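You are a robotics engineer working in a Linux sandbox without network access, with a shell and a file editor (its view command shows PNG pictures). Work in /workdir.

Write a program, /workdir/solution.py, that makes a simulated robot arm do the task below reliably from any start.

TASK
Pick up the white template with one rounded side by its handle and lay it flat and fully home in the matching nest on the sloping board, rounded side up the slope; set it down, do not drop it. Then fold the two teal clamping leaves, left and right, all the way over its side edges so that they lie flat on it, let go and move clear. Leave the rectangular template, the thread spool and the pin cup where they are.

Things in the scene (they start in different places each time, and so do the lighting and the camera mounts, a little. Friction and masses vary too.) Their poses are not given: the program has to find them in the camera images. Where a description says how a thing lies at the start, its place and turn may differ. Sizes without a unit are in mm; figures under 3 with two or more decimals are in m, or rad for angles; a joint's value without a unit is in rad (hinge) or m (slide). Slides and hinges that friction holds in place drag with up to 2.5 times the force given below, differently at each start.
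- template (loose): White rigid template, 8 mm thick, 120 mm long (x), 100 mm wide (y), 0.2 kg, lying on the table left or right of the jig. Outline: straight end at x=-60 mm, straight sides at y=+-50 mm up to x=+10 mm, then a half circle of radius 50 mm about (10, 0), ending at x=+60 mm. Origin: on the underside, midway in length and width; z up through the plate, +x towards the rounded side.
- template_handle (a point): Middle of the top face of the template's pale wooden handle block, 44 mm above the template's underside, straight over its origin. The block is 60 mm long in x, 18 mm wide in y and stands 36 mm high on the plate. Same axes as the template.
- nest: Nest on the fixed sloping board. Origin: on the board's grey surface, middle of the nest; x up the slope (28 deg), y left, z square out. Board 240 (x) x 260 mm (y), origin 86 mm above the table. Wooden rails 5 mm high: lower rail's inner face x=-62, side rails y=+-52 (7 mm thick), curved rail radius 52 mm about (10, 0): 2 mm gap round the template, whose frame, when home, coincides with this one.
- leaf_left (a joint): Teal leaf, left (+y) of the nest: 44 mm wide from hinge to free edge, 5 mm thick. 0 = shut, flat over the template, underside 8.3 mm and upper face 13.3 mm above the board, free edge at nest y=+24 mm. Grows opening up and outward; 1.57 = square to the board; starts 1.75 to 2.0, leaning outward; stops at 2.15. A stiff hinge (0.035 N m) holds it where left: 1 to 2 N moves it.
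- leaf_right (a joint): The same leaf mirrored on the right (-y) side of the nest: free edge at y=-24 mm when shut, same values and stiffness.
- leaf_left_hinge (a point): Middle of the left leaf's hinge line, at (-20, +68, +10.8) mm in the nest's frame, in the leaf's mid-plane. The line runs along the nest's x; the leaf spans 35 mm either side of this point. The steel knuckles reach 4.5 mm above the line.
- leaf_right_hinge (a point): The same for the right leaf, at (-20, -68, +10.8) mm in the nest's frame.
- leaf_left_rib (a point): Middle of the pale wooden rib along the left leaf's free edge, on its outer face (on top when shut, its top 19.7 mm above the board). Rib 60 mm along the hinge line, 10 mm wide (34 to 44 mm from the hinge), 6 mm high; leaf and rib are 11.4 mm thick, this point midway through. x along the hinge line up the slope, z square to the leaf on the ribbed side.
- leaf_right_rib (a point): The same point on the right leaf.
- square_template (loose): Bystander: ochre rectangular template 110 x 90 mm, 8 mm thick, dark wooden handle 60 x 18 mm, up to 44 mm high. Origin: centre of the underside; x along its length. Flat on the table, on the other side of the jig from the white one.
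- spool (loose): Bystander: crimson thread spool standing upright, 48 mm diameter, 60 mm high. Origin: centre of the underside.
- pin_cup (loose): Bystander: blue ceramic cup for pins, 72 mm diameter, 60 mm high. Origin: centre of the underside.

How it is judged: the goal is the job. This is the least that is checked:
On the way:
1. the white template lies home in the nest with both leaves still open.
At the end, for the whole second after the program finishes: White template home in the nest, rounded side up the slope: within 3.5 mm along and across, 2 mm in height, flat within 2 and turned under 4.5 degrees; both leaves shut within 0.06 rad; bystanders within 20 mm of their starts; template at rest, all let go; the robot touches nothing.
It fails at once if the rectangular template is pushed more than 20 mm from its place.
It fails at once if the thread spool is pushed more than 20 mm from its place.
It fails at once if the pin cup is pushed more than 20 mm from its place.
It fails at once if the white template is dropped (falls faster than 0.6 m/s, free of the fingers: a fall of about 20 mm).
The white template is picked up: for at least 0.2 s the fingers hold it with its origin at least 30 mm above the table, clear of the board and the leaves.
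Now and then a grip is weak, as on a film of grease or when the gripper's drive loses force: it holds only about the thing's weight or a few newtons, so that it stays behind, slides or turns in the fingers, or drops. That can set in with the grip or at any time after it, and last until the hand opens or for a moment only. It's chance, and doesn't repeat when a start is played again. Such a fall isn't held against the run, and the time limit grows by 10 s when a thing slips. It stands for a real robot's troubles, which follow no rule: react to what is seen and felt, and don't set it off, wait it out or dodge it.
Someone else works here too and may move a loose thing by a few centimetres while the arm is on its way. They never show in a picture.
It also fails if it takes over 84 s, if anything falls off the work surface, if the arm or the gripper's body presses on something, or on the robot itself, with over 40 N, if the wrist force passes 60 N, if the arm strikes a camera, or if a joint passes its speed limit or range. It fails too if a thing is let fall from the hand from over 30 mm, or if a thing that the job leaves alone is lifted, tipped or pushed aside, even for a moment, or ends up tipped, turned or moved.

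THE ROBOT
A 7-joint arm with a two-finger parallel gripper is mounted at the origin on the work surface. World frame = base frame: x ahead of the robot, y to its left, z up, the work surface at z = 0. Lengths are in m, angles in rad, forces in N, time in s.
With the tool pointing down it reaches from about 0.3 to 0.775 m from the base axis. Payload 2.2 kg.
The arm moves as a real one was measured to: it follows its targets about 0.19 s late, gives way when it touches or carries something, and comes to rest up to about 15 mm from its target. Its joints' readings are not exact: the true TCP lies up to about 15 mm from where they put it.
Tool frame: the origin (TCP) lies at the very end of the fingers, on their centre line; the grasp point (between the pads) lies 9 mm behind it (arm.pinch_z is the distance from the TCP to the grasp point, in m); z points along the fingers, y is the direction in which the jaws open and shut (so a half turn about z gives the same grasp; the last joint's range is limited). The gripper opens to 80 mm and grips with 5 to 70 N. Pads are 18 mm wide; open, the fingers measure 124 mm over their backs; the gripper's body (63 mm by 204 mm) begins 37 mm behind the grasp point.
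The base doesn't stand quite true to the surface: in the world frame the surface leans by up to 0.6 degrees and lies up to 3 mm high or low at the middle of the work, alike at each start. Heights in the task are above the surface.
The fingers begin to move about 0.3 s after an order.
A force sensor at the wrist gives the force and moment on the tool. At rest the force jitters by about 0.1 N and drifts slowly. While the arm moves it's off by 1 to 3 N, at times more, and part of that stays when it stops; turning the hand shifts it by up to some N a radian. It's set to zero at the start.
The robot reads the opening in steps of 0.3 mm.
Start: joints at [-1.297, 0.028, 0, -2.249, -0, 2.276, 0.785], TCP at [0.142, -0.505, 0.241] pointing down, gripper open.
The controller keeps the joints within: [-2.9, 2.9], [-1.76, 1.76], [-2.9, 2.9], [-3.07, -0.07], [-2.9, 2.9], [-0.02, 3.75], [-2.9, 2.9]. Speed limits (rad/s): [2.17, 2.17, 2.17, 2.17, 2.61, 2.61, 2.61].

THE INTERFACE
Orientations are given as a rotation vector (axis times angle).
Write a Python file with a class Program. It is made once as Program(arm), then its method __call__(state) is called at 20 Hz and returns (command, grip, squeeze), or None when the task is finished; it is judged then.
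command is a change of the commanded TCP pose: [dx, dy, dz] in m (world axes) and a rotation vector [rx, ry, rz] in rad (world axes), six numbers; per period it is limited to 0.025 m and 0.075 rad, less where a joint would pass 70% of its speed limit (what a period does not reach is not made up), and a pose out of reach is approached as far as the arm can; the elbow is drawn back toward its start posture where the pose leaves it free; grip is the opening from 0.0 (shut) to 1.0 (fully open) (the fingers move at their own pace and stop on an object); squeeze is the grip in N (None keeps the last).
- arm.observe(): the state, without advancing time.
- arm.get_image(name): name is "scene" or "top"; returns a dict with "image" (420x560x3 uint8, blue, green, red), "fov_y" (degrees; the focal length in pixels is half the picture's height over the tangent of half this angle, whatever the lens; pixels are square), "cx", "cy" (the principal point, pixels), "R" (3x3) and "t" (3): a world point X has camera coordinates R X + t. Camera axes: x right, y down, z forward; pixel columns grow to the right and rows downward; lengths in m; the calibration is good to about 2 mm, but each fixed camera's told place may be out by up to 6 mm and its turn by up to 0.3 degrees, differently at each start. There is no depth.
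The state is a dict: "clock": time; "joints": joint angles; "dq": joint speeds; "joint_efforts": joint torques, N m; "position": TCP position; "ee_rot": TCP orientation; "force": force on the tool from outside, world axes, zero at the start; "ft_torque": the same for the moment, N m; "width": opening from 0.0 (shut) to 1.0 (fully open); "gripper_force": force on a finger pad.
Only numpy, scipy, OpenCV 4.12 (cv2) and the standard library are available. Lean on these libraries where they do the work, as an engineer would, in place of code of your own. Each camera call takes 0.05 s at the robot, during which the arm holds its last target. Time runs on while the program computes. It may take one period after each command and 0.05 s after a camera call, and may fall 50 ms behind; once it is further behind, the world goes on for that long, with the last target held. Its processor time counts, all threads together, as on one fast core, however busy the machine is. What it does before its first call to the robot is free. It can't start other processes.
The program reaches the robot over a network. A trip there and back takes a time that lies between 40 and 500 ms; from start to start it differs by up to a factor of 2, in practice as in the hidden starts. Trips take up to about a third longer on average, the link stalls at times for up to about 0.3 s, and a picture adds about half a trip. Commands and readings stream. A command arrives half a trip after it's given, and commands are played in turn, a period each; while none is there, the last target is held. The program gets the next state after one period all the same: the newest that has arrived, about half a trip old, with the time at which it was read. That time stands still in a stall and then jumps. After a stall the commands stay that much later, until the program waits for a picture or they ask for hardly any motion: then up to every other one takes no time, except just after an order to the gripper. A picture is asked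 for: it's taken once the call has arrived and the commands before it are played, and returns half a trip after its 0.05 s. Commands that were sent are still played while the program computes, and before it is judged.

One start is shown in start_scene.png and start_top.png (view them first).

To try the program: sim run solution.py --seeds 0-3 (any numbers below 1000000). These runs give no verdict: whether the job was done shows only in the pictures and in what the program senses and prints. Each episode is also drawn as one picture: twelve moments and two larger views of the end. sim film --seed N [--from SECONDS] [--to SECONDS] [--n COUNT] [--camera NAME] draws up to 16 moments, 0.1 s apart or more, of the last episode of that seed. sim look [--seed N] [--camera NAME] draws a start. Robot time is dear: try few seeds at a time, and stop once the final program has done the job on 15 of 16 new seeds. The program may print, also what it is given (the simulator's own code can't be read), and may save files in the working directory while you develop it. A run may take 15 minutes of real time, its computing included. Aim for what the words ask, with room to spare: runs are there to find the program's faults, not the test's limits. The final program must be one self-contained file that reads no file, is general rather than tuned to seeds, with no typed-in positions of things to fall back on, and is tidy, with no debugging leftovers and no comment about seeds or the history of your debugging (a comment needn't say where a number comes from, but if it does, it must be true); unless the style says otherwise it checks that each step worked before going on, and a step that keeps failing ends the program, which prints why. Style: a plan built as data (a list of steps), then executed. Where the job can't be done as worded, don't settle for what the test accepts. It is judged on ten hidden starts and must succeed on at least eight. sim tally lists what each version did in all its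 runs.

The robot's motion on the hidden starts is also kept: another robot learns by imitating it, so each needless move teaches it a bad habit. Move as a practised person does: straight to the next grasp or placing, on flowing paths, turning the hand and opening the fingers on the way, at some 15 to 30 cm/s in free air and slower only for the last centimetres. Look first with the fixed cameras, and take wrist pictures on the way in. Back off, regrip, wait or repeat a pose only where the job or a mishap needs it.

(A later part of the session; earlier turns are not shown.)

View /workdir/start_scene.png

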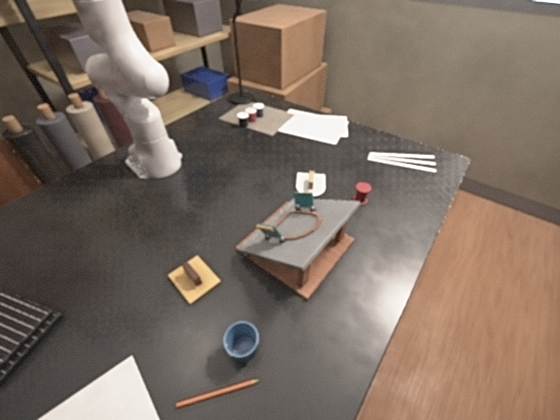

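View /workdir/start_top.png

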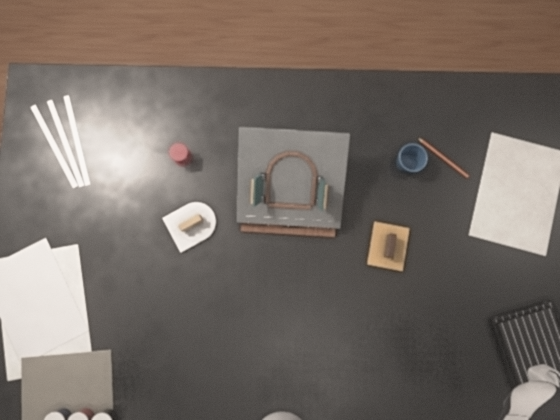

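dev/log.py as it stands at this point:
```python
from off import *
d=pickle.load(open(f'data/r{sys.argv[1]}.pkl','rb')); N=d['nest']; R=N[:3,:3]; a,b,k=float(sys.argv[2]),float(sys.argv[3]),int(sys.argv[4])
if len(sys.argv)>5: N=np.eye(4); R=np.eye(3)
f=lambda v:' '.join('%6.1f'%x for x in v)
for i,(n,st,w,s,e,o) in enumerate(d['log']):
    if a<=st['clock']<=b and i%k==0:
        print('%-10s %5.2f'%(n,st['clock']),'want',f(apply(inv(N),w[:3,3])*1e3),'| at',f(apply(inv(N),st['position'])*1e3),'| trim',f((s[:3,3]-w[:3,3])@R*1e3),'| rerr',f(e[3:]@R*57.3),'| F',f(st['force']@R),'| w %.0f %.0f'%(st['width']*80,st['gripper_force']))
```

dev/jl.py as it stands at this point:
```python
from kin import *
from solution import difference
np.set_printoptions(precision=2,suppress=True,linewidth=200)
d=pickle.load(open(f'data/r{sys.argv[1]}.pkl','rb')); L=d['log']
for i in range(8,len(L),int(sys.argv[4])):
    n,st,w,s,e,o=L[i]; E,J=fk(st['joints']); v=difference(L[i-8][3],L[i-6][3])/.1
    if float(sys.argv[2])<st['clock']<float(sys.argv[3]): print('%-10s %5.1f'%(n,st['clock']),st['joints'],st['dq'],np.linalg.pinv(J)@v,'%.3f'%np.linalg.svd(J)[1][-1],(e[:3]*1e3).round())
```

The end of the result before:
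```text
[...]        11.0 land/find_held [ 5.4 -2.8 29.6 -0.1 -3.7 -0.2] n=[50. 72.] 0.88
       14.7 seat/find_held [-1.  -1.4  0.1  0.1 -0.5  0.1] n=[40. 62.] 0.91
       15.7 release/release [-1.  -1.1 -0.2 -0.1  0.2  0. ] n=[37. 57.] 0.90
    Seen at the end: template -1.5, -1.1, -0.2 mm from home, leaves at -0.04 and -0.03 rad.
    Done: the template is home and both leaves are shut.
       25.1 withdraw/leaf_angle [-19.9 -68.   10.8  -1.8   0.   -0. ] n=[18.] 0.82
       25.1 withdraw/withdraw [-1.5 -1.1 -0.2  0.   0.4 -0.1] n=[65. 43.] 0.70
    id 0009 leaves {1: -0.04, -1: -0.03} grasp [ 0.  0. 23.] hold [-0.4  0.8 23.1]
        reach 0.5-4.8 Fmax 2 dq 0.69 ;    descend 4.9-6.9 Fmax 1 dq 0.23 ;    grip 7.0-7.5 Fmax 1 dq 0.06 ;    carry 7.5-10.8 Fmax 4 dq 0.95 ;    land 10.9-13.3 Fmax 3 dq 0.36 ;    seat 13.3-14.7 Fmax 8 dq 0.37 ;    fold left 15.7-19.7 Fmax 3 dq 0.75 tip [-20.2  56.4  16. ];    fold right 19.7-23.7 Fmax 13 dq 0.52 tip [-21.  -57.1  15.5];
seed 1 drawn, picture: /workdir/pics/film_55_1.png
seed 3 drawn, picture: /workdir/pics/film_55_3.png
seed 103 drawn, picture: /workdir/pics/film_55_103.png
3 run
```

```bash
cd /workdir && python dev/log.py 7552 8.8 14.2 1; python dev/log.py 7552 15 19.2 2;  python dev/jl.py 7552 9 14 4
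```

```text
carry       8.81 want    2.9    0.0   64.3 | at    9.2  -24.7  100.4 | trim    4.3    4.0   -0.4 | rerr    0.4   -1.7    0.1 | F   -0.8    1.8   -1.5 | w 18 45
carry       8.86 want    2.9    0.0   62.0 | at    9.6  -14.9   99.0 | trim    4.0    4.0   -1.0 | rerr    0.3   -1.7    0.1 | F   -0.8    1.5   -0.8 | w 18 45
carry       8.92 want    3.0    0.0   59.9 | at    9.5   -5.7   96.4 | trim    3.7    3.7   -1.7 | rerr    0.3   -1.5    0.0 | F   -0.8    2.3   -0.8 | w 18 45
carry       8.96 want    3.1    0.0   58.0 | at    9.0   -0.8   94.1 | trim    3.4    3.2   -2.6 | rerr    0.3   -1.5    0.0 | F   -0.7    2.0   -0.5 | w 18 45
carry       9.00 want    3.1    0.0   56.6 | at    8.3    2.9   91.8 | trim    3.1    2.6   -3.6 | rerr    0.3   -1.5   -0.0 | F   -0.4    1.8   -0.2 | w 18 45
carry       9.07 want    3.1   -0.0   55.7 | at    6.7    6.3   87.9 | trim    3.0    1.7   -4.5 | rerr    0.3   -0.9   -0.1 | F   -0.1    1.5   -1.1 | w 18 45
carry       9.12 want    3.1    0.0   55.1 | at    5.5    7.3   84.9 | trim    3.0    0.9   -5.3 | rerr    0.3   -0.8   -0.1 | F   -1.7    1.3   -1.4 | w 18 45
carry       9.16 want    3.1    0.0   54.8 | at    4.8    7.6   82.2 | trim    3.0    0.4   -6.1 | rerr    0.3   -0.8   -0.0 | F   -1.2    0.8   -1.5 | w 18 45
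carry       9.21 want    3.2    0.0   54.7 | at    3.9    7.8   79.0 | trim    3.2   -0.0   -6.9 | rerr    0.3   -0.7   -0.0 | F   -0.9    0.3   -1.4 | w 18 45
carry       9.26 want    3.2    0.0   54.7 | at    3.0    7.9   75.7 | trim    3.4   -0.4   -7.7 | rerr    0.3   -0.6    0.0 | F   -0.7    0.8   -1.4 | w 18 45
carry       9.30 want    3.2    0.0   54.7 | at    2.5    8.1   73.1 | trim    3.6   -0.9   -8.4 | rerr    0.3   -0.7    0.0 | F   -0.8    0.6   -0.8 | w 18 45
land        9.37 want    3.2    0.0   54.7 | at    2.2    8.3   69.0 | trim    3.8   -1.5   -8.9 | rerr    0.3   -0.4    0.0 | F   -0.9    0.9   -1.5 | w 18 45
land        9.41 want    3.2    0.0   54.7 | at    2.0    8.4   66.6 | trim    3.9   -2.3   -9.4 | rerr    0.3   -0.3    0.0 | F   -1.3    0.9   -1.4 | w 18 45
land        9.46 want    3.2    0.0   54.7 | at    1.9    8.3   63.7 | trim    4.0   -3.2   -9.7 | rerr    0.3   -0.1   -0.0 | F   -0.9    0.5   -1.4 | w 18 45
land        9.51 want    3.2   -0.0   54.7 | at    1.7    8.1   61.0 | trim    4.2   -4.1   -9.9 | rerr    0.3   -0.1   -0.1 | F   -1.6    0.4   -1.7 | w 18 45
land       10.24 want    3.5   -0.2   54.5 | at    3.6   -0.7   45.7 | trim    4.0   -3.1   -7.3 | rerr    0.0    1.0    0.1 | F   -0.9    0.2   -0.9 | w 18 45
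land       10.28 want    4.0   -0.5   54.0 | at    3.7   -0.6   45.7 | trim    3.8   -2.7   -5.7 | rerr    0.0    1.0    0.1 | F   -1.0    0.3   -1.0 | w 18 45
land       10.35 want    5.0   -1.1   53.2 | at    3.7   -0.5   45.7 | trim    3.7   -2.6   -4.5 | rerr    0.0    1.0    0.1 | F   -0.9    0.7   -1.1 | w 18 45
land       10.38 want    6.3   -1.9   52.2 | at    3.8   -0.4   45.7 | trim    3.6   -2.7   -3.6 | rerr    0.0    1.0    0.1 | F   -0.8    0.5   -1.0 | w 18 45
land       10.44 want    7.7   -2.8   51.0 | at    3.8   -0.4   45.7 | trim    3.6   -2.7   -2.8 | rerr    0.0    1.0    0.1 | F   -1.1    0.7   -1.0 | w 18 45
land       10.50 want    8.9   -3.5   49.8 | at    3.8   -0.5   45.7 | trim    3.6   -2.7   -2.1 | rerr    0.0    0.9    0.1 | F   -0.9    0.2   -1.3 | w 18 45
land       10.54 want    9.8   -4.1   48.6 | at    3.9   -0.5   45.7 | trim    3.6   -2.7   -1.5 | rerr    0.0    0.9    0.1 | F   -1.0    0.7   -1.1 | w 18 45
land       10.59 want   10.3   -4.4   47.4 | at    4.0   -0.5   45.7 | trim    3.9   -2.8   -1.1 | rerr    0.1    0.8    0.1 | F   -1.1    0.6   -1.2 | w 18 45
land       10.64 want   10.5   -4.5   46.3 | at    4.3   -0.7   45.8 | trim    4.2   -3.0   -0.8 | rerr    0.1    0.8   -0.1 | F   -0.9    0.7   -1.0 | w 18 45
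land       10.69 want   10.5   -4.5   45.2 | at    4.8   -1.3   45.9 | trim    4.6   -3.1   -0.8 | rerr    0.2    0.7   -0.3 | F   -1.3    0.9   -1.3 | w 18 45
land       10.75 want   10.5   -4.5   44.1 | at    5.8   -2.4   46.1 | trim    4.8   -3.1   -0.8 | rerr    0.3    0.7   -0.5 | F   -1.3    1.0   -1.3 | w 18 45
land       10.79 want   10.5   -4.5   43.0 | at    6.6   -3.3   46.4 | trim    5.0   -3.1   -0.9 | rerr    0.3    0.7   -0.6 | F   -1.5    0.7   -1.0 | w 18 45
land       10.83 want   10.5   -4.5   41.9 | at    7.6   -4.3   46.6 | trim    5.1   -3.0   -1.1 | rerr    0.4    0.7   -0.7 | F   -1.1    0.4   -1.1 | w 18 45
land       10.90 want   10.5   -4.5   40.8 | at    9.0   -5.7   47.0 | trim    5.1   -2.8   -1.4 | rerr    0.5    0.7   -0.8 | F   -0.7    0.3   -1.1 | w 18 45
land       10.95 want   10.5   -4.5   39.7 | at   10.0   -6.4   47.2 | trim    5.0   -2.5   -1.7 | rerr    0.6    0.8   -0.8 | F   -0.8    0.4   -0.8 | w 18 45
land       10.99 want   10.5   -4.5   38.6 | at   10.6   -6.8   47.1 | trim    4.8   -2.3   -1.9 | rerr    0.6    0.8   -0.8 | F   -0.9    0.2   -0.8 | w 18 45
land       11.03 want   10.5   -4.5   38.0 | at   11.1   -6.9   46.9 | trim    4.7   -2.1   -1.9 | rerr    0.6    0.8   -0.7 | F   -1.1    0.3   -0.6 | w 18 45
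land       11.10 want   10.5   -4.5   37.6 | at   11.7   -6.8   46.0 | trim    4.5   -2.0   -2.0 | rerr    0.6    0.8   -0.7 | F   -0.8    0.4   -0.9 | w 18 45
land       11.15 want   10.5   -4.5   37.3 | at   11.9   -6.6   45.1 | trim    4.4   -1.9   -2.0 | rerr    0.5    0.8   -0.7 | F   -1.0    0.2   -0.8 | w 18 45
land       11.19 want   10.5   -4.5   37.1 | at   12.0   -6.3   44.2 | trim    4.3   -1.8   -2.1 | rerr    0.4    0.7   -0.6 | F   -1.1    0.5   -0.9 | w 18 45
land       11.24 want   10.5   -4.5   36.9 | at   11.9   -6.0   43.0 | trim    4.2   -1.8   -2.1 | rerr    0.3    0.6   -0.6 | F   -0.8    0.7   -0.8 | w 18 45
land       11.29 want   10.5   -4.5   36.7 | at   11.8   -5.7   41.7 | trim    4.2   -1.7   -2.1 | rerr    0.2    0.6   -0.6 | F   -0.9    0.4   -1.1 | w 18 45
land       11.35 want   10.5   -4.5   36.4 | at   11.6   -5.3   40.2 | trim    4.2   -1.6   -2.1 | rerr    0.1    0.4   -0.6 | F   -1.1    1.0   -1.2 | w 18 45
land       11.39 want   10.5   -4.5   35.7 | at   11.4   -5.2   39.3 | trim    4.2   -1.5   -2.2 | rerr    0.1    0.4   -0.6 | F   -0.9    1.1   -1.0 | w 18 45
land       11.45 want   10.5   -4.5   34.9 | at   11.2   -5.2   38.1 | trim    4.3   -1.4   -2.2 | rerr   -0.0    0.3   -0.6 | F   -0.8    0.7   -1.1 | w 18 45
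land       11.49 want   10.5   -4.5   33.9 | at   11.0   -5.3   37.5 | trim    4.3   -1.3   -2.2 | rerr   -0.0    0.2   -0.6 | F   -1.0    0.5   -1.4 | w 18 45
land       11.54 want   10.5   -4.5   32.8 | at   10.9   -5.4   36.9 | trim    4.3   -1.2   -2.1 | rerr   -0.1    0.1   -0.6 | F   -0.8    0.2   -1.0 | w 18 45
land       11.59 want   10.5   -4.5   31.9 | at   10.8   -5.5   36.4 | trim    4.3   -1.0   -2.1 | rerr   -0.1    0.1   -0.5 | F   -1.1    0.6   -1.3 | w 18 45
land       11.64 want   10.5   -4.5   31.0 | at   10.7   -5.5   36.0 | trim    4.3   -1.0   -2.1 | rerr   -0.1    0.0   -0.4 | F   -1.0    0.6   -1.1 | w 18 45
land       11.70 want   10.5   -4.5   30.0 | at   10.8   -5.3   35.7 | trim    4.3   -0.9   -2.0 | rerr   -0.1   -0.0   -0.3 | F   -1.0    0.5   -1.1 | w 18 45
land       11.74 want   10.5   -4.5   29.0 | at   10.8   -5.1   35.3 | trim    4.3   -0.9   -1.9 | rerr   -0.1   -0.1   -0.2 | F   -1.0    0.4   -1.1 | w 18 45
land       11.80 want   10.5   -4.5   27.9 | at   10.8   -4.8   34.8 | trim    4.2   -0.9   -1.9 | rerr   -0.1   -0.1   -0.0 | F   -0.8    0.7   -0.7 | w 18 45
land       11.85 want   10.5   -4.5   26.9 | at   10.8   -4.6   34.2 | trim    4.2   -1.0   -2.0 | rerr   -0.2   -0.1    0.1 | F   -0.9    0.2   -0.8 | w 18 45
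land       11.88 want   10.5   -4.5   25.8 | at   10.7   -4.4   33.8 | trim    4.2   -1.0   -2.0 | rerr   -0.2   -0.2    0.1 | F   -1.0    0.3   -1.2 | w 18 45
land       11.93 want   10.5   -4.5   24.7 | at   10.6   -4.2   33.0 | trim    4.2   -1.1   -2.0 | rerr   -0.3   -0.2    0.2 | F   -1.0    0.6   -1.0 | w 18 45
land       12.00 want   10.5   -4.5   23.6 | at   10.5   -3.8   31.9 | trim    4.2   -1.2   -2.0 | rerr   -0.4   -0.3    0.2 | F   -0.7    0.0   -0.5 | w 18 45
seat       12.05 want   10.5   -3.7   31.2 | at   10.6   -3.7   31.2 | trim    4.1   -1.1   -1.9 | rerr    0.0    0.0    0.0 | F   -0.9    0.1    2.0 | w 18 44
seat       12.10 want   10.3   -3.7   31.2 | at   10.8   -3.8   30.8 | trim    3.9   -1.0   -1.7 | rerr   -0.0   -0.0   -0.0 | F   -0.9    0.4    3.7 | w 18 44
seat       12.13 want    9.8   -3.7   31.2 | at   10.8   -3.8   30.7 | trim    3.4   -0.8   -1.3 | rerr   -0.0   -0.0   -0.0 | F   -1.4    0.7    4.4 | w 18 44
seat       12.19 want    8.9   -3.7   31.2 | at   11.0   -3.7   30.5 | trim    2.5   -0.5   -0.7 | rerr   -0.0   -0.0   -0.1 | F   -2.2    0.4    4.3 | w 18 45
seat       12.23 want    7.7   -3.6   31.3 | at   11.0   -3.8   30.3 | trim    1.2   -0.1    0.3 | rerr   -0.0    0.0   -0.1 | F   -2.0    0.1    5.0 | w 18 45
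seat       12.29 want    6.3   -3.6   31.3 | at   11.1   -4.0   29.9 | trim   -0.4    0.4    1.4 | rerr    0.0    0.0   -0.2 | F   -1.6    1.0    6.2 | w 18 45
seat       12.35 want    4.9   -3.5   31.4 | at   11.4   -4.3   30.0 | trim   -1.2    0.8    2.0 | rerr    0.0    0.0   -0.1 | F   -2.2    1.3    5.9 | w 18 45
seat       12.40 want    3.5   -3.5   31.4 | at   11.6   -4.4   30.1 | trim   -1.5    1.1    2.3 | rerr    0.0    0.0   -0.0 | F   -2.2    1.2    5.3 | w 18 45
seat       12.44 want    2.1   -3.4   31.4 | at   11.7   -4.4   30.1 | trim   -1.7    1.2    2.4 | rerr    0.0    0.0   -0.0 | F   -1.8    0.8    5.1 | w 18 45
seat       12.49 want    1.0   -3.4   31.4 | at   11.6   -4.3   30.2 | trim   -1.7    1.2    2.4 | rerr   -0.0    0.0   -0.0 | F   -1.1    0.4    4.2 | w 18 45
seat       12.54 want    0.2   -3.3   31.2 | at   11.4   -4.3   30.4 | trim   -1.5    1.1    2.2 | rerr   -0.1    0.0    0.0 | F   -0.3    0.2    2.7 | w 18 45
seat       12.58 want   -0.3   -3.3   30.8 | at   11.1   -4.4   30.8 | trim   -1.1    1.8    2.5 | rerr   -0.0    0.1    0.1 | F    0.2    0.1    1.4 | w 18 45
seat       12.64 want   -0.5   -3.3   30.3 | at   10.2   -4.1   31.4 | trim   -0.8    2.2    3.5 | rerr    0.0    0.2    0.2 | F   -0.3   -0.1   -0.4 | w 18 45
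seat       12.70 want   -0.6   -3.3   29.8 | at    8.3   -3.3   31.8 | trim   -0.6    2.4    4.8 | rerr    0.1    0.2    0.2 | F   -0.8    0.4   -1.3 | w 18 45
seat       12.75 want   -0.6   -3.3   29.3 | at    6.2   -2.6   32.1 | trim   -0.5    2.5    5.7 | rerr    0.1    0.1    0.3 | F   -0.8    0.4   -1.3 | w 18 45
seat       12.79 want   -0.6   -3.3   28.7 | at    4.3   -2.1   32.2 | trim   -0.5    2.6    6.3 | rerr    0.1   -0.0    0.4 | F   -1.1    0.2   -1.6 | w 18 45
seat       12.84 want   -0.6   -3.3   28.2 | at    2.2   -1.9   32.2 | trim   -0.4    2.6    6.7 | rerr   -0.0   -0.2    0.3 | F   -1.1    0.9   -0.9 | w 18 45
seat       12.90 want   -0.7   -3.3   27.6 | at    0.4   -1.8   31.9 | trim   -0.3    2.7    6.9 | rerr   -0.1   -0.2    0.2 | F   -1.5    0.7   -1.0 | w 18 45
seat       12.95 want   -0.7   -3.3   27.1 | at   -0.2   -2.1   31.6 | trim   -0.3    2.7    7.0 | rerr   -0.1   -0.3    0.0 | F   -0.9    0.7   -0.9 | w 18 45
seat       13.00 want   -0.7   -3.3   26.5 | at   -0.6   -2.6   31.2 | trim   -0.2    2.6    6.9 | rerr   -0.1   -0.4   -0.0 | F   -0.2    0.5   -1.0 | w 18 45
seat       13.05 want   -0.7   -3.3   26.0 | at   -1.3   -3.1   30.5 | trim   -0.0    2.5    6.6 | rerr   -0.2   -0.4   -0.0 | F   -0.3    1.5    1.5 | w 18 45
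seat       13.08 want   -0.8   -3.3   25.4 | at   -1.7   -3.4   30.2 | trim    0.2    2.4    6.2 | rerr   -0.2   -0.5   -0.0 | F   -0.1    1.0    2.1 | w 18 45
seat       13.14 want   -0.8   -3.3   25.0 | at   -2.0   -3.8   30.0 | trim    0.5    2.3    5.6 | rerr   -0.3   -0.7   -0.0 | F   -0.4    1.0    1.7 | w 18 45
seat       13.20 want   -0.8   -3.3   24.6 | at   -2.3   -3.8   29.9 | trim    0.8    2.1    5.1 | rerr   -0.3   -0.7   -0.0 | F   -0.6    0.8   -0.1 | w 18 45
seat       13.25 want   -0.8   -3.3   24.4 | at   -2.6   -3.7   29.6 | trim    1.0    2.0    4.8 | rerr   -0.4   -0.8   -0.1 | F   -0.5    0.4   -0.2 | w 18 45
seat       13.28 want   -0.8   -3.3   24.3 | at   -2.8   -3.6   29.4 | trim    1.0    1.9    4.5 | rerr   -0.4   -0.6   -0.1 | F   -0.5    0.4    0.1 | w 18 45
seat       13.35 want   -0.8   -3.3   24.3 | at   -3.1   -3.4   28.7 | trim    0.8    1.7    4.5 | rerr   -0.4   -0.8   -0.1 | F   -0.5    0.6    1.3 | w 18 45
seat       13.39 want   -0.8   -3.3   24.3 | at   -3.0   -3.4   28.4 | trim    0.6    1.5    4.5 | rerr   -0.4   -0.7   -0.1 | F   -0.5    0.6    1.5 | w 18 45
seat       13.45 want   -0.8   -3.3   24.3 | at   -2.9   -3.4   27.9 | trim    0.4    1.4    4.5 | rerr   -0.4   -0.7   -0.0 | F   -1.0    0.3    2.2 | w 18 45
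seat       13.50 want   -0.8   -3.3   24.3 | at   -2.8   -3.5   27.7 | trim    0.2    1.2    4.5 | rerr   -0.4   -0.6   -0.0 | F   -1.4    1.0    5.0 | w 18 45
seat       13.54 want   -2.7   -3.7   27.6 | at   -2.8   -3.5   27.7 | trim   -0.1    1.0    4.5 | rerr   -0.0    0.4   -0.1 | F   -1.4    0.4    3.4 | w 18 45
seat       14.10 want   -2.7   -3.7   27.9 | at   -2.7   -3.7   27.5 | trim   -0.6    1.1    4.9 | rerr    0.0   -0.0    0.0 | F   -1.5    0.4    2.4 | w 18 45
seat       14.16 want   -2.7   -3.7   28.7 | at   -2.7   -3.7   27.5 | trim   -1.1    1.3    5.5 | rerr   -0.0   -0.0   -0.0 | F   -1.2    0.4    2.3 | w 18 45
seat       15.06 want    8.4   -5.4   50.1 | at    1.5   -4.1   45.6 | trim    1.3    0.1    8.4 | rerr    0.0   -0.5    0.5 | F   -1.0    0.2   -1.5 | w 18 45
land       15.15 want    8.4   -5.4   50.1 | at    2.9   -4.7   48.2 | trim    1.7    0.3    8.1 | rerr   -0.2   -0.6    0.3 | F   -1.0    0.5   -1.0 | w 18 45
land       15.26 want    8.4   -5.4   50.0 | at    5.3   -6.1   51.0 | trim    2.6    0.6    7.6 | rerr   -0.3   -0.6    0.2 | F   -1.2    0.4   -1.0 | w 18 45
land       15.86 want    8.7   -5.3   48.9 | at    7.3   -6.4   52.8 | trim    3.1    0.1    4.1 | rerr   -0.2   -0.4    0.1 | F   -1.1    0.4   -1.2 | w 18 45
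land       15.95 want    9.2   -5.0   46.1 | at    7.3   -6.4   52.8 | trim    4.4   -1.4   -2.2 | rerr   -0.2   -0.4    0.1 | F   -1.0    0.4   -1.3 | w 18 45
land       16.06 want    9.6   -4.7   43.0 | at    7.3   -6.4   52.8 | trim    4.7   -1.8   -3.7 | rerr   -0.2   -0.4    0.1 | F   -1.1    0.5   -1.5 | w 18 45
land       16.17 want    9.7   -4.7   40.6 | at    7.4   -6.3   52.8 | trim    4.9   -1.6   -4.4 | rerr   -0.3   -0.4    0.0 | F   -1.3    0.4   -1.1 | w 18 45
land       16.27 want    9.7   -4.7   38.6 | at    8.7   -5.6   51.3 | trim    5.0   -1.3   -4.7 | rerr   -0.1   -0.2    0.0 | F   -0.6    0.5   -0.7 | w 18 45
land       16.36 want    9.7   -4.7   36.4 | at   10.2   -4.2   47.9 | trim    4.8   -1.6   -4.8 | rerr    0.1    0.1   -0.0 | F   -0.6    0.6   -1.0 | w 18 45
land       16.45 want    9.7   -4.7   35.0 | at   10.4   -3.0   43.5 | trim    4.8   -1.8   -4.8 | rerr    0.3    0.1    0.1 | F   -1.0    0.5   -1.0 | w 18 45
land       16.56 want    9.7   -4.7   34.4 | at    9.8   -2.9   38.9 | trim    4.9   -2.1   -4.7 | rerr    0.2    0.1    0.3 | F   -1.2    0.5   -1.3 | w 18 45
land       16.67 want    9.7   -4.7   34.0 | at    9.6   -2.9   35.5 | trim    5.0   -2.3   -4.6 | rerr    0.1    0.1    0.4 | F   -1.1    0.6   -1.2 | w 18 45
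land       16.76 want    9.7   -4.7   33.6 | at   10.0   -2.6   33.5 | trim    5.0   -2.6   -4.2 | rerr    0.0    0.1    0.1 | F   -0.3    0.6   -1.3 | w 18 45
land       16.87 want    9.7   -4.7   33.3 | at   10.5   -2.5   31.9 | trim    4.7   -3.1   -3.6 | rerr   -0.1    0.1   -0.3 | F   -1.4    0.8   -1.1 | w 18 45
land       16.97 want    9.7   -4.7   32.9 | at   10.9   -2.6   31.3 | trim    4.3   -3.6   -3.0 | rerr   -0.1    0.1   -0.6 | F   -1.6    1.0    1.2 | w 18 45
land       17.06 want    9.7   -4.7   32.1 | at   11.4   -2.7   31.3 | trim    3.9   -4.1   -2.6 | rerr   -0.1    0.1   -0.7 | F   -1.6    0.8    0.8 | w 18 45
land       17.15 want    9.7   -4.7   30.3 | at   11.8   -3.3   31.5 | trim    3.5   -4.3   -2.4 | rerr   -0.1    0.1   -0.6 | F   -1.4    0.9    0.3 | w 18 45
land       17.27 want    9.7   -4.7   28.2 | at   11.9   -4.6   31.5 | trim    3.1   -4.1   -2.4 | rerr   -0.0    0.1   -0.5 | F   -0.9    0.2   -1.3 | w 18 45
land       17.37 want    9.7   -4.7   26.0 | at   11.3   -6.1   31.2 | trim    2.9   -3.5   -2.6 | rerr    0.0    0.1   -0.3 | F   -0.7    0.3   -1.0 | w 18 45
land       17.46 want    9.7   -4.7   23.8 | at   10.5   -7.1   30.5 | trim    3.1   -2.8   -2.6 | rerr    0.0   -0.0   -0.2 | F   -1.0    0.6   -1.1 | w 18 45
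land       17.56 want    9.7   -4.7   21.6 | at    9.8   -7.5   29.2 | trim    3.3   -2.1   -2.7 | rerr    0.0   -0.0   -0.1 | F   -0.9    0.5   -1.0 | w 18 45
land       17.67 want    9.7   -4.7   19.4 | at    9.2   -6.8   27.2 | trim    3.4   -1.7   -2.7 | rerr    0.0   -0.1   -0.1 | F   -0.9    0.8   -1.2 | w 18 45
seat       17.76 want    8.8   -6.5   26.4 | at    9.4   -6.4   26.0 | trim    2.6   -2.3   -2.1 | rerr    0.1    0.1    0.0 | F   -2.1    0.3    6.1 | w 18 45
seat       17.86 want    7.4   -6.5   26.4 | at    9.7   -6.5   25.9 | trim    0.8   -2.0   -0.8 | rerr    0.1    0.1    0.0 | F   -3.6    1.5    9.0 | w 18 45
seat       17.96 want    4.8   -6.5   26.5 | at    9.7   -6.5   25.8 | trim   -1.7   -0.9    1.0 | rerr    0.1    0.0    0.0 | F   -3.7    1.5   11.5 | w 18 45
seat       18.07 want    1.9   -6.5   26.5 | at    9.6   -6.7   26.0 | trim   -2.3   -0.7    1.4 | rerr    0.1   -0.0    0.0 | F   -1.5    2.7    6.1 | w 18 45
seat       18.15 want   -0.5   -6.5   26.3 | at    9.4   -6.7   26.4 | trim   -2.4   -0.6    1.4 | rerr    0.1    0.0   -0.0 | F   -0.7    2.0    3.0 | w 18 45
seat       18.15 want   -1.8   -6.6   25.7 | at    9.4   -6.7   26.4 | trim   -1.8    0.1    2.3 | rerr    0.1    0.0   -0.0 | F   -0.7    2.0    3.0 | w 18 45
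seat       18.15 want   -2.0   -6.6   24.7 | at    9.4   -6.7   26.4 | trim   -0.0   -0.0    4.6 | rerr    0.1   -0.0   -0.0 | F   -0.7    2.0    3.0 | w 18 45
seat       18.46 want   -2.0   -6.6   23.6 | at    3.2   -7.3   27.3 | trim    2.1   -0.6    5.9 | rerr    0.4    0.3   -0.4 | F    0.7    0.8   -0.4 | w 18 45
seat       18.56 want   -2.1   -6.6   22.5 | at    3.2   -7.3   27.4 | trim    3.7   -1.2    5.7 | rerr    0.4    0.3   -0.5 | F    0.6    0.7   -1.0 | w 18 45
seat       18.66 want   -2.1   -6.6   21.4 | at    3.0   -7.2   27.5 | trim    4.0   -1.3    5.8 | rerr    0.4    0.6   -0.5 | F    1.6    0.8   -0.8 | w 18 45
seat       18.75 want   -2.1   -6.6   20.3 | at    3.0   -7.0   27.4 | trim    4.0   -1.3    5.8 | rerr    0.4    1.1   -0.6 | F    1.1    0.5   -0.6 | w 18 45
seat       18.87 want   -2.1   -6.6   19.6 | at    2.9   -7.1   26.9 | trim    4.0   -1.2    5.8 | rerr    0.3    1.5   -0.6 | F    2.5    1.0    1.0 | w 18 45
seat       18.97 want   -2.1   -6.6   19.3 | at    3.2   -7.4   26.0 | trim    4.0   -1.3    5.7 | rerr   -0.1    1.5   -0.6 | F    1.7    1.4    1.0 | w 18 45
seat       19.07 want   -2.1   -6.6   19.3 | at    3.5   -7.7   25.3 | trim    3.8   -1.4    5.6 | rerr   -0.4    1.3   -0.5 | F    0.7    1.8    1.5 | w 18 45
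release    19.15 want    4.0   -7.7   23.3 | at    3.6   -7.8   24.8 | trim    2.9   -1.5    4.8 | rerr   -0.3    1.9   -0.1 | F    1.1    1.4    1.2 | w 18 45
carry        9.2 [-0.36  0.07  0.25 -2.59  0.52  2.97 -0.  ] [ 0.    0.24  0.18  0.01  1.05  0.43 -0.9 ] [-0.07  0.22  0.22  0.04  0.76  0.35 -0.65] 0.103 [  5.  -7. -12.]
land         9.4 [-0.38  0.12  0.31 -2.57  0.73  3.05 -0.19] [-0.3   0.26  0.47  0.13  1.04  0.32 -0.95] [-0.16  0.19  0.23  0.1   0.53  0.19 -0.51] 0.078 [ 6. -7. -8.]
land        10.2 [-0.52  0.23  0.47 -2.5   0.96  3.12 -0.44] [-0.    0.    0.01  0.   -0.   -0.    0.  ] [-0.    0.07  0.    0.04 -0.    0.05 -0.02] 0.064 [-5. -0.  8.]
land        10.4 [-0.52  0.23  0.47 -2.5   0.96  3.12 -0.44] [-0.  0. -0.  0. -0.  0. -0.] [-0.    0.03 -0.04  0.04 -0.05 -0.03  0.  ] 0.064 [-5. -1.  8.]
land        10.6 [-0.52  0.23  0.47 -2.5   0.96  3.12 -0.44] [ 0.    0.   -0.01  0.01 -0.08  0.    0.  ] [ 0.11 -0.08 -0.15 -0.02 -0.2  -0.1   0.17] 0.064 [-1. -1.  7.]
land        10.8 [-0.52  0.23  0.46 -2.49  0.94  3.12 -0.43] [-0.    0.   -0.04  0.04 -0.12  0.    0.07] [ 0.05  0.05 -0.09  0.07 -0.11 -0.03  0.08] 0.065 [1. 0. 2.]
land        11.0 [-0.52  0.24  0.46 -2.49  0.92  3.12 -0.42] [-0.    0.03 -0.01  0.03 -0.08  0.    0.07] [ 0.03  0.08 -0.03  0.06 -0.03  0.02  0.04] 0.066 [-1.  2. -0.]
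land        11.2 [-0.52  0.25  0.46 -2.48  0.9   3.12 -0.4 ] [-0.    0.08 -0.    0.04 -0.09 -0.    0.08] [ 0.05  0.09 -0.04  0.05 -0.05  0.01  0.04] 0.068 [-1.  1. -1.]
land        11.4 [-0.52  0.26  0.46 -2.47  0.87  3.12 -0.38] [ 0.    0.05 -0.02  0.02 -0.14 -0.    0.1 ] [ 0.07  0.01 -0.08  0.   -0.09 -0.03  0.07] 0.071 [-1.  1. -1.]
land        11.6 [-0.52  0.27  0.45 -2.47  0.85  3.12 -0.36] [ 0.    0.02 -0.01  0.   -0.09  0.    0.12] [ 0.05  0.01 -0.04  0.01 -0.02  0.01  0.07] 0.072 [-0.  1.  0.]
land        11.8 [-0.52  0.28  0.45 -2.47  0.84  3.12 -0.34] [ 0.    0.04 -0.    0.01 -0.06 -0.    0.08] [0.   0.07 0.01 0.04 0.02 0.05 0.01] 0.074 [-0.  0. -0.]
seat        12.1 [-0.52  0.29  0.45 -2.47  0.82  3.13 -0.33] [-0.01  0.04  0.    0.02 -0.07  0.02  0.05] [-0.02  0.07  0.04  0.03  0.02  0.06 -0.04] 0.076 [0. 0. 0.]
seat        12.2 [-0.53  0.29  0.46 -2.47  0.81  3.13 -0.32] [-0.07  0.03  0.06 -0.   -0.1   0.05  0.05] [-0.02  0.09  0.04  0.04  0.02  0.07 -0.05] 0.076 [-1. -0.  1.]
seat        12.4 [-0.54  0.29  0.47 -2.47  0.79  3.13 -0.3 ] [-0.06  0.    0.05 -0.01 -0.07  0.    0.05] [-0.03 -0.03  0.03 -0.05  0.02  0.02 -0.03] 0.078 [-2.  0.  0.]
seat        12.6 [-0.58  0.29  0.5  -2.48  0.78  3.14 -0.3 ] [-0.27  0.    0.29 -0.1  -0.    0.13 -0.  ] [-0.25 -0.04  0.29 -0.16  0.21  0.16 -0.23] 0.077 [-1.  0. -1.]
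seat        12.8 [-0.62  0.29  0.55 -2.5   0.78  3.16 -0.3 ] [-0.05 -0.    0.02 -0.08 -0.11  0.01  0.01] [ 0.1  -0.01 -0.11 -0.03 -0.07 -0.    0.05] 0.074 [ 0. -1. -1.]
seat        13.1 [-0.61  0.29  0.52 -2.5   0.72  3.15 -0.25] [ 0.21 -0.02 -0.3  -0.   -0.38 -0.14  0.33] [ 0.42 -0.16 -0.52  0.04 -0.31 -0.45  0.33] 0.079 [ 1. -0.  0.]
seat        13.2 [-0.55  0.28  0.45 -2.5   0.65  3.12 -0.18] [ 0.32 -0.04 -0.37  0.   -0.37 -0.15  0.37] [ 0.41 -0.04 -0.45  0.03 -0.3  -0.16  0.32] 0.086 [2. 1. 0.]
seat        13.4 [-0.49  0.28  0.38 -2.5   0.58  3.09 -0.11] [ 0.26 -0.01 -0.3   0.03 -0.31 -0.13  0.32] [ 0.33  0.02 -0.37  0.07 -0.28 -0.14  0.28] 0.094 [ 3.  1. -0.]
```

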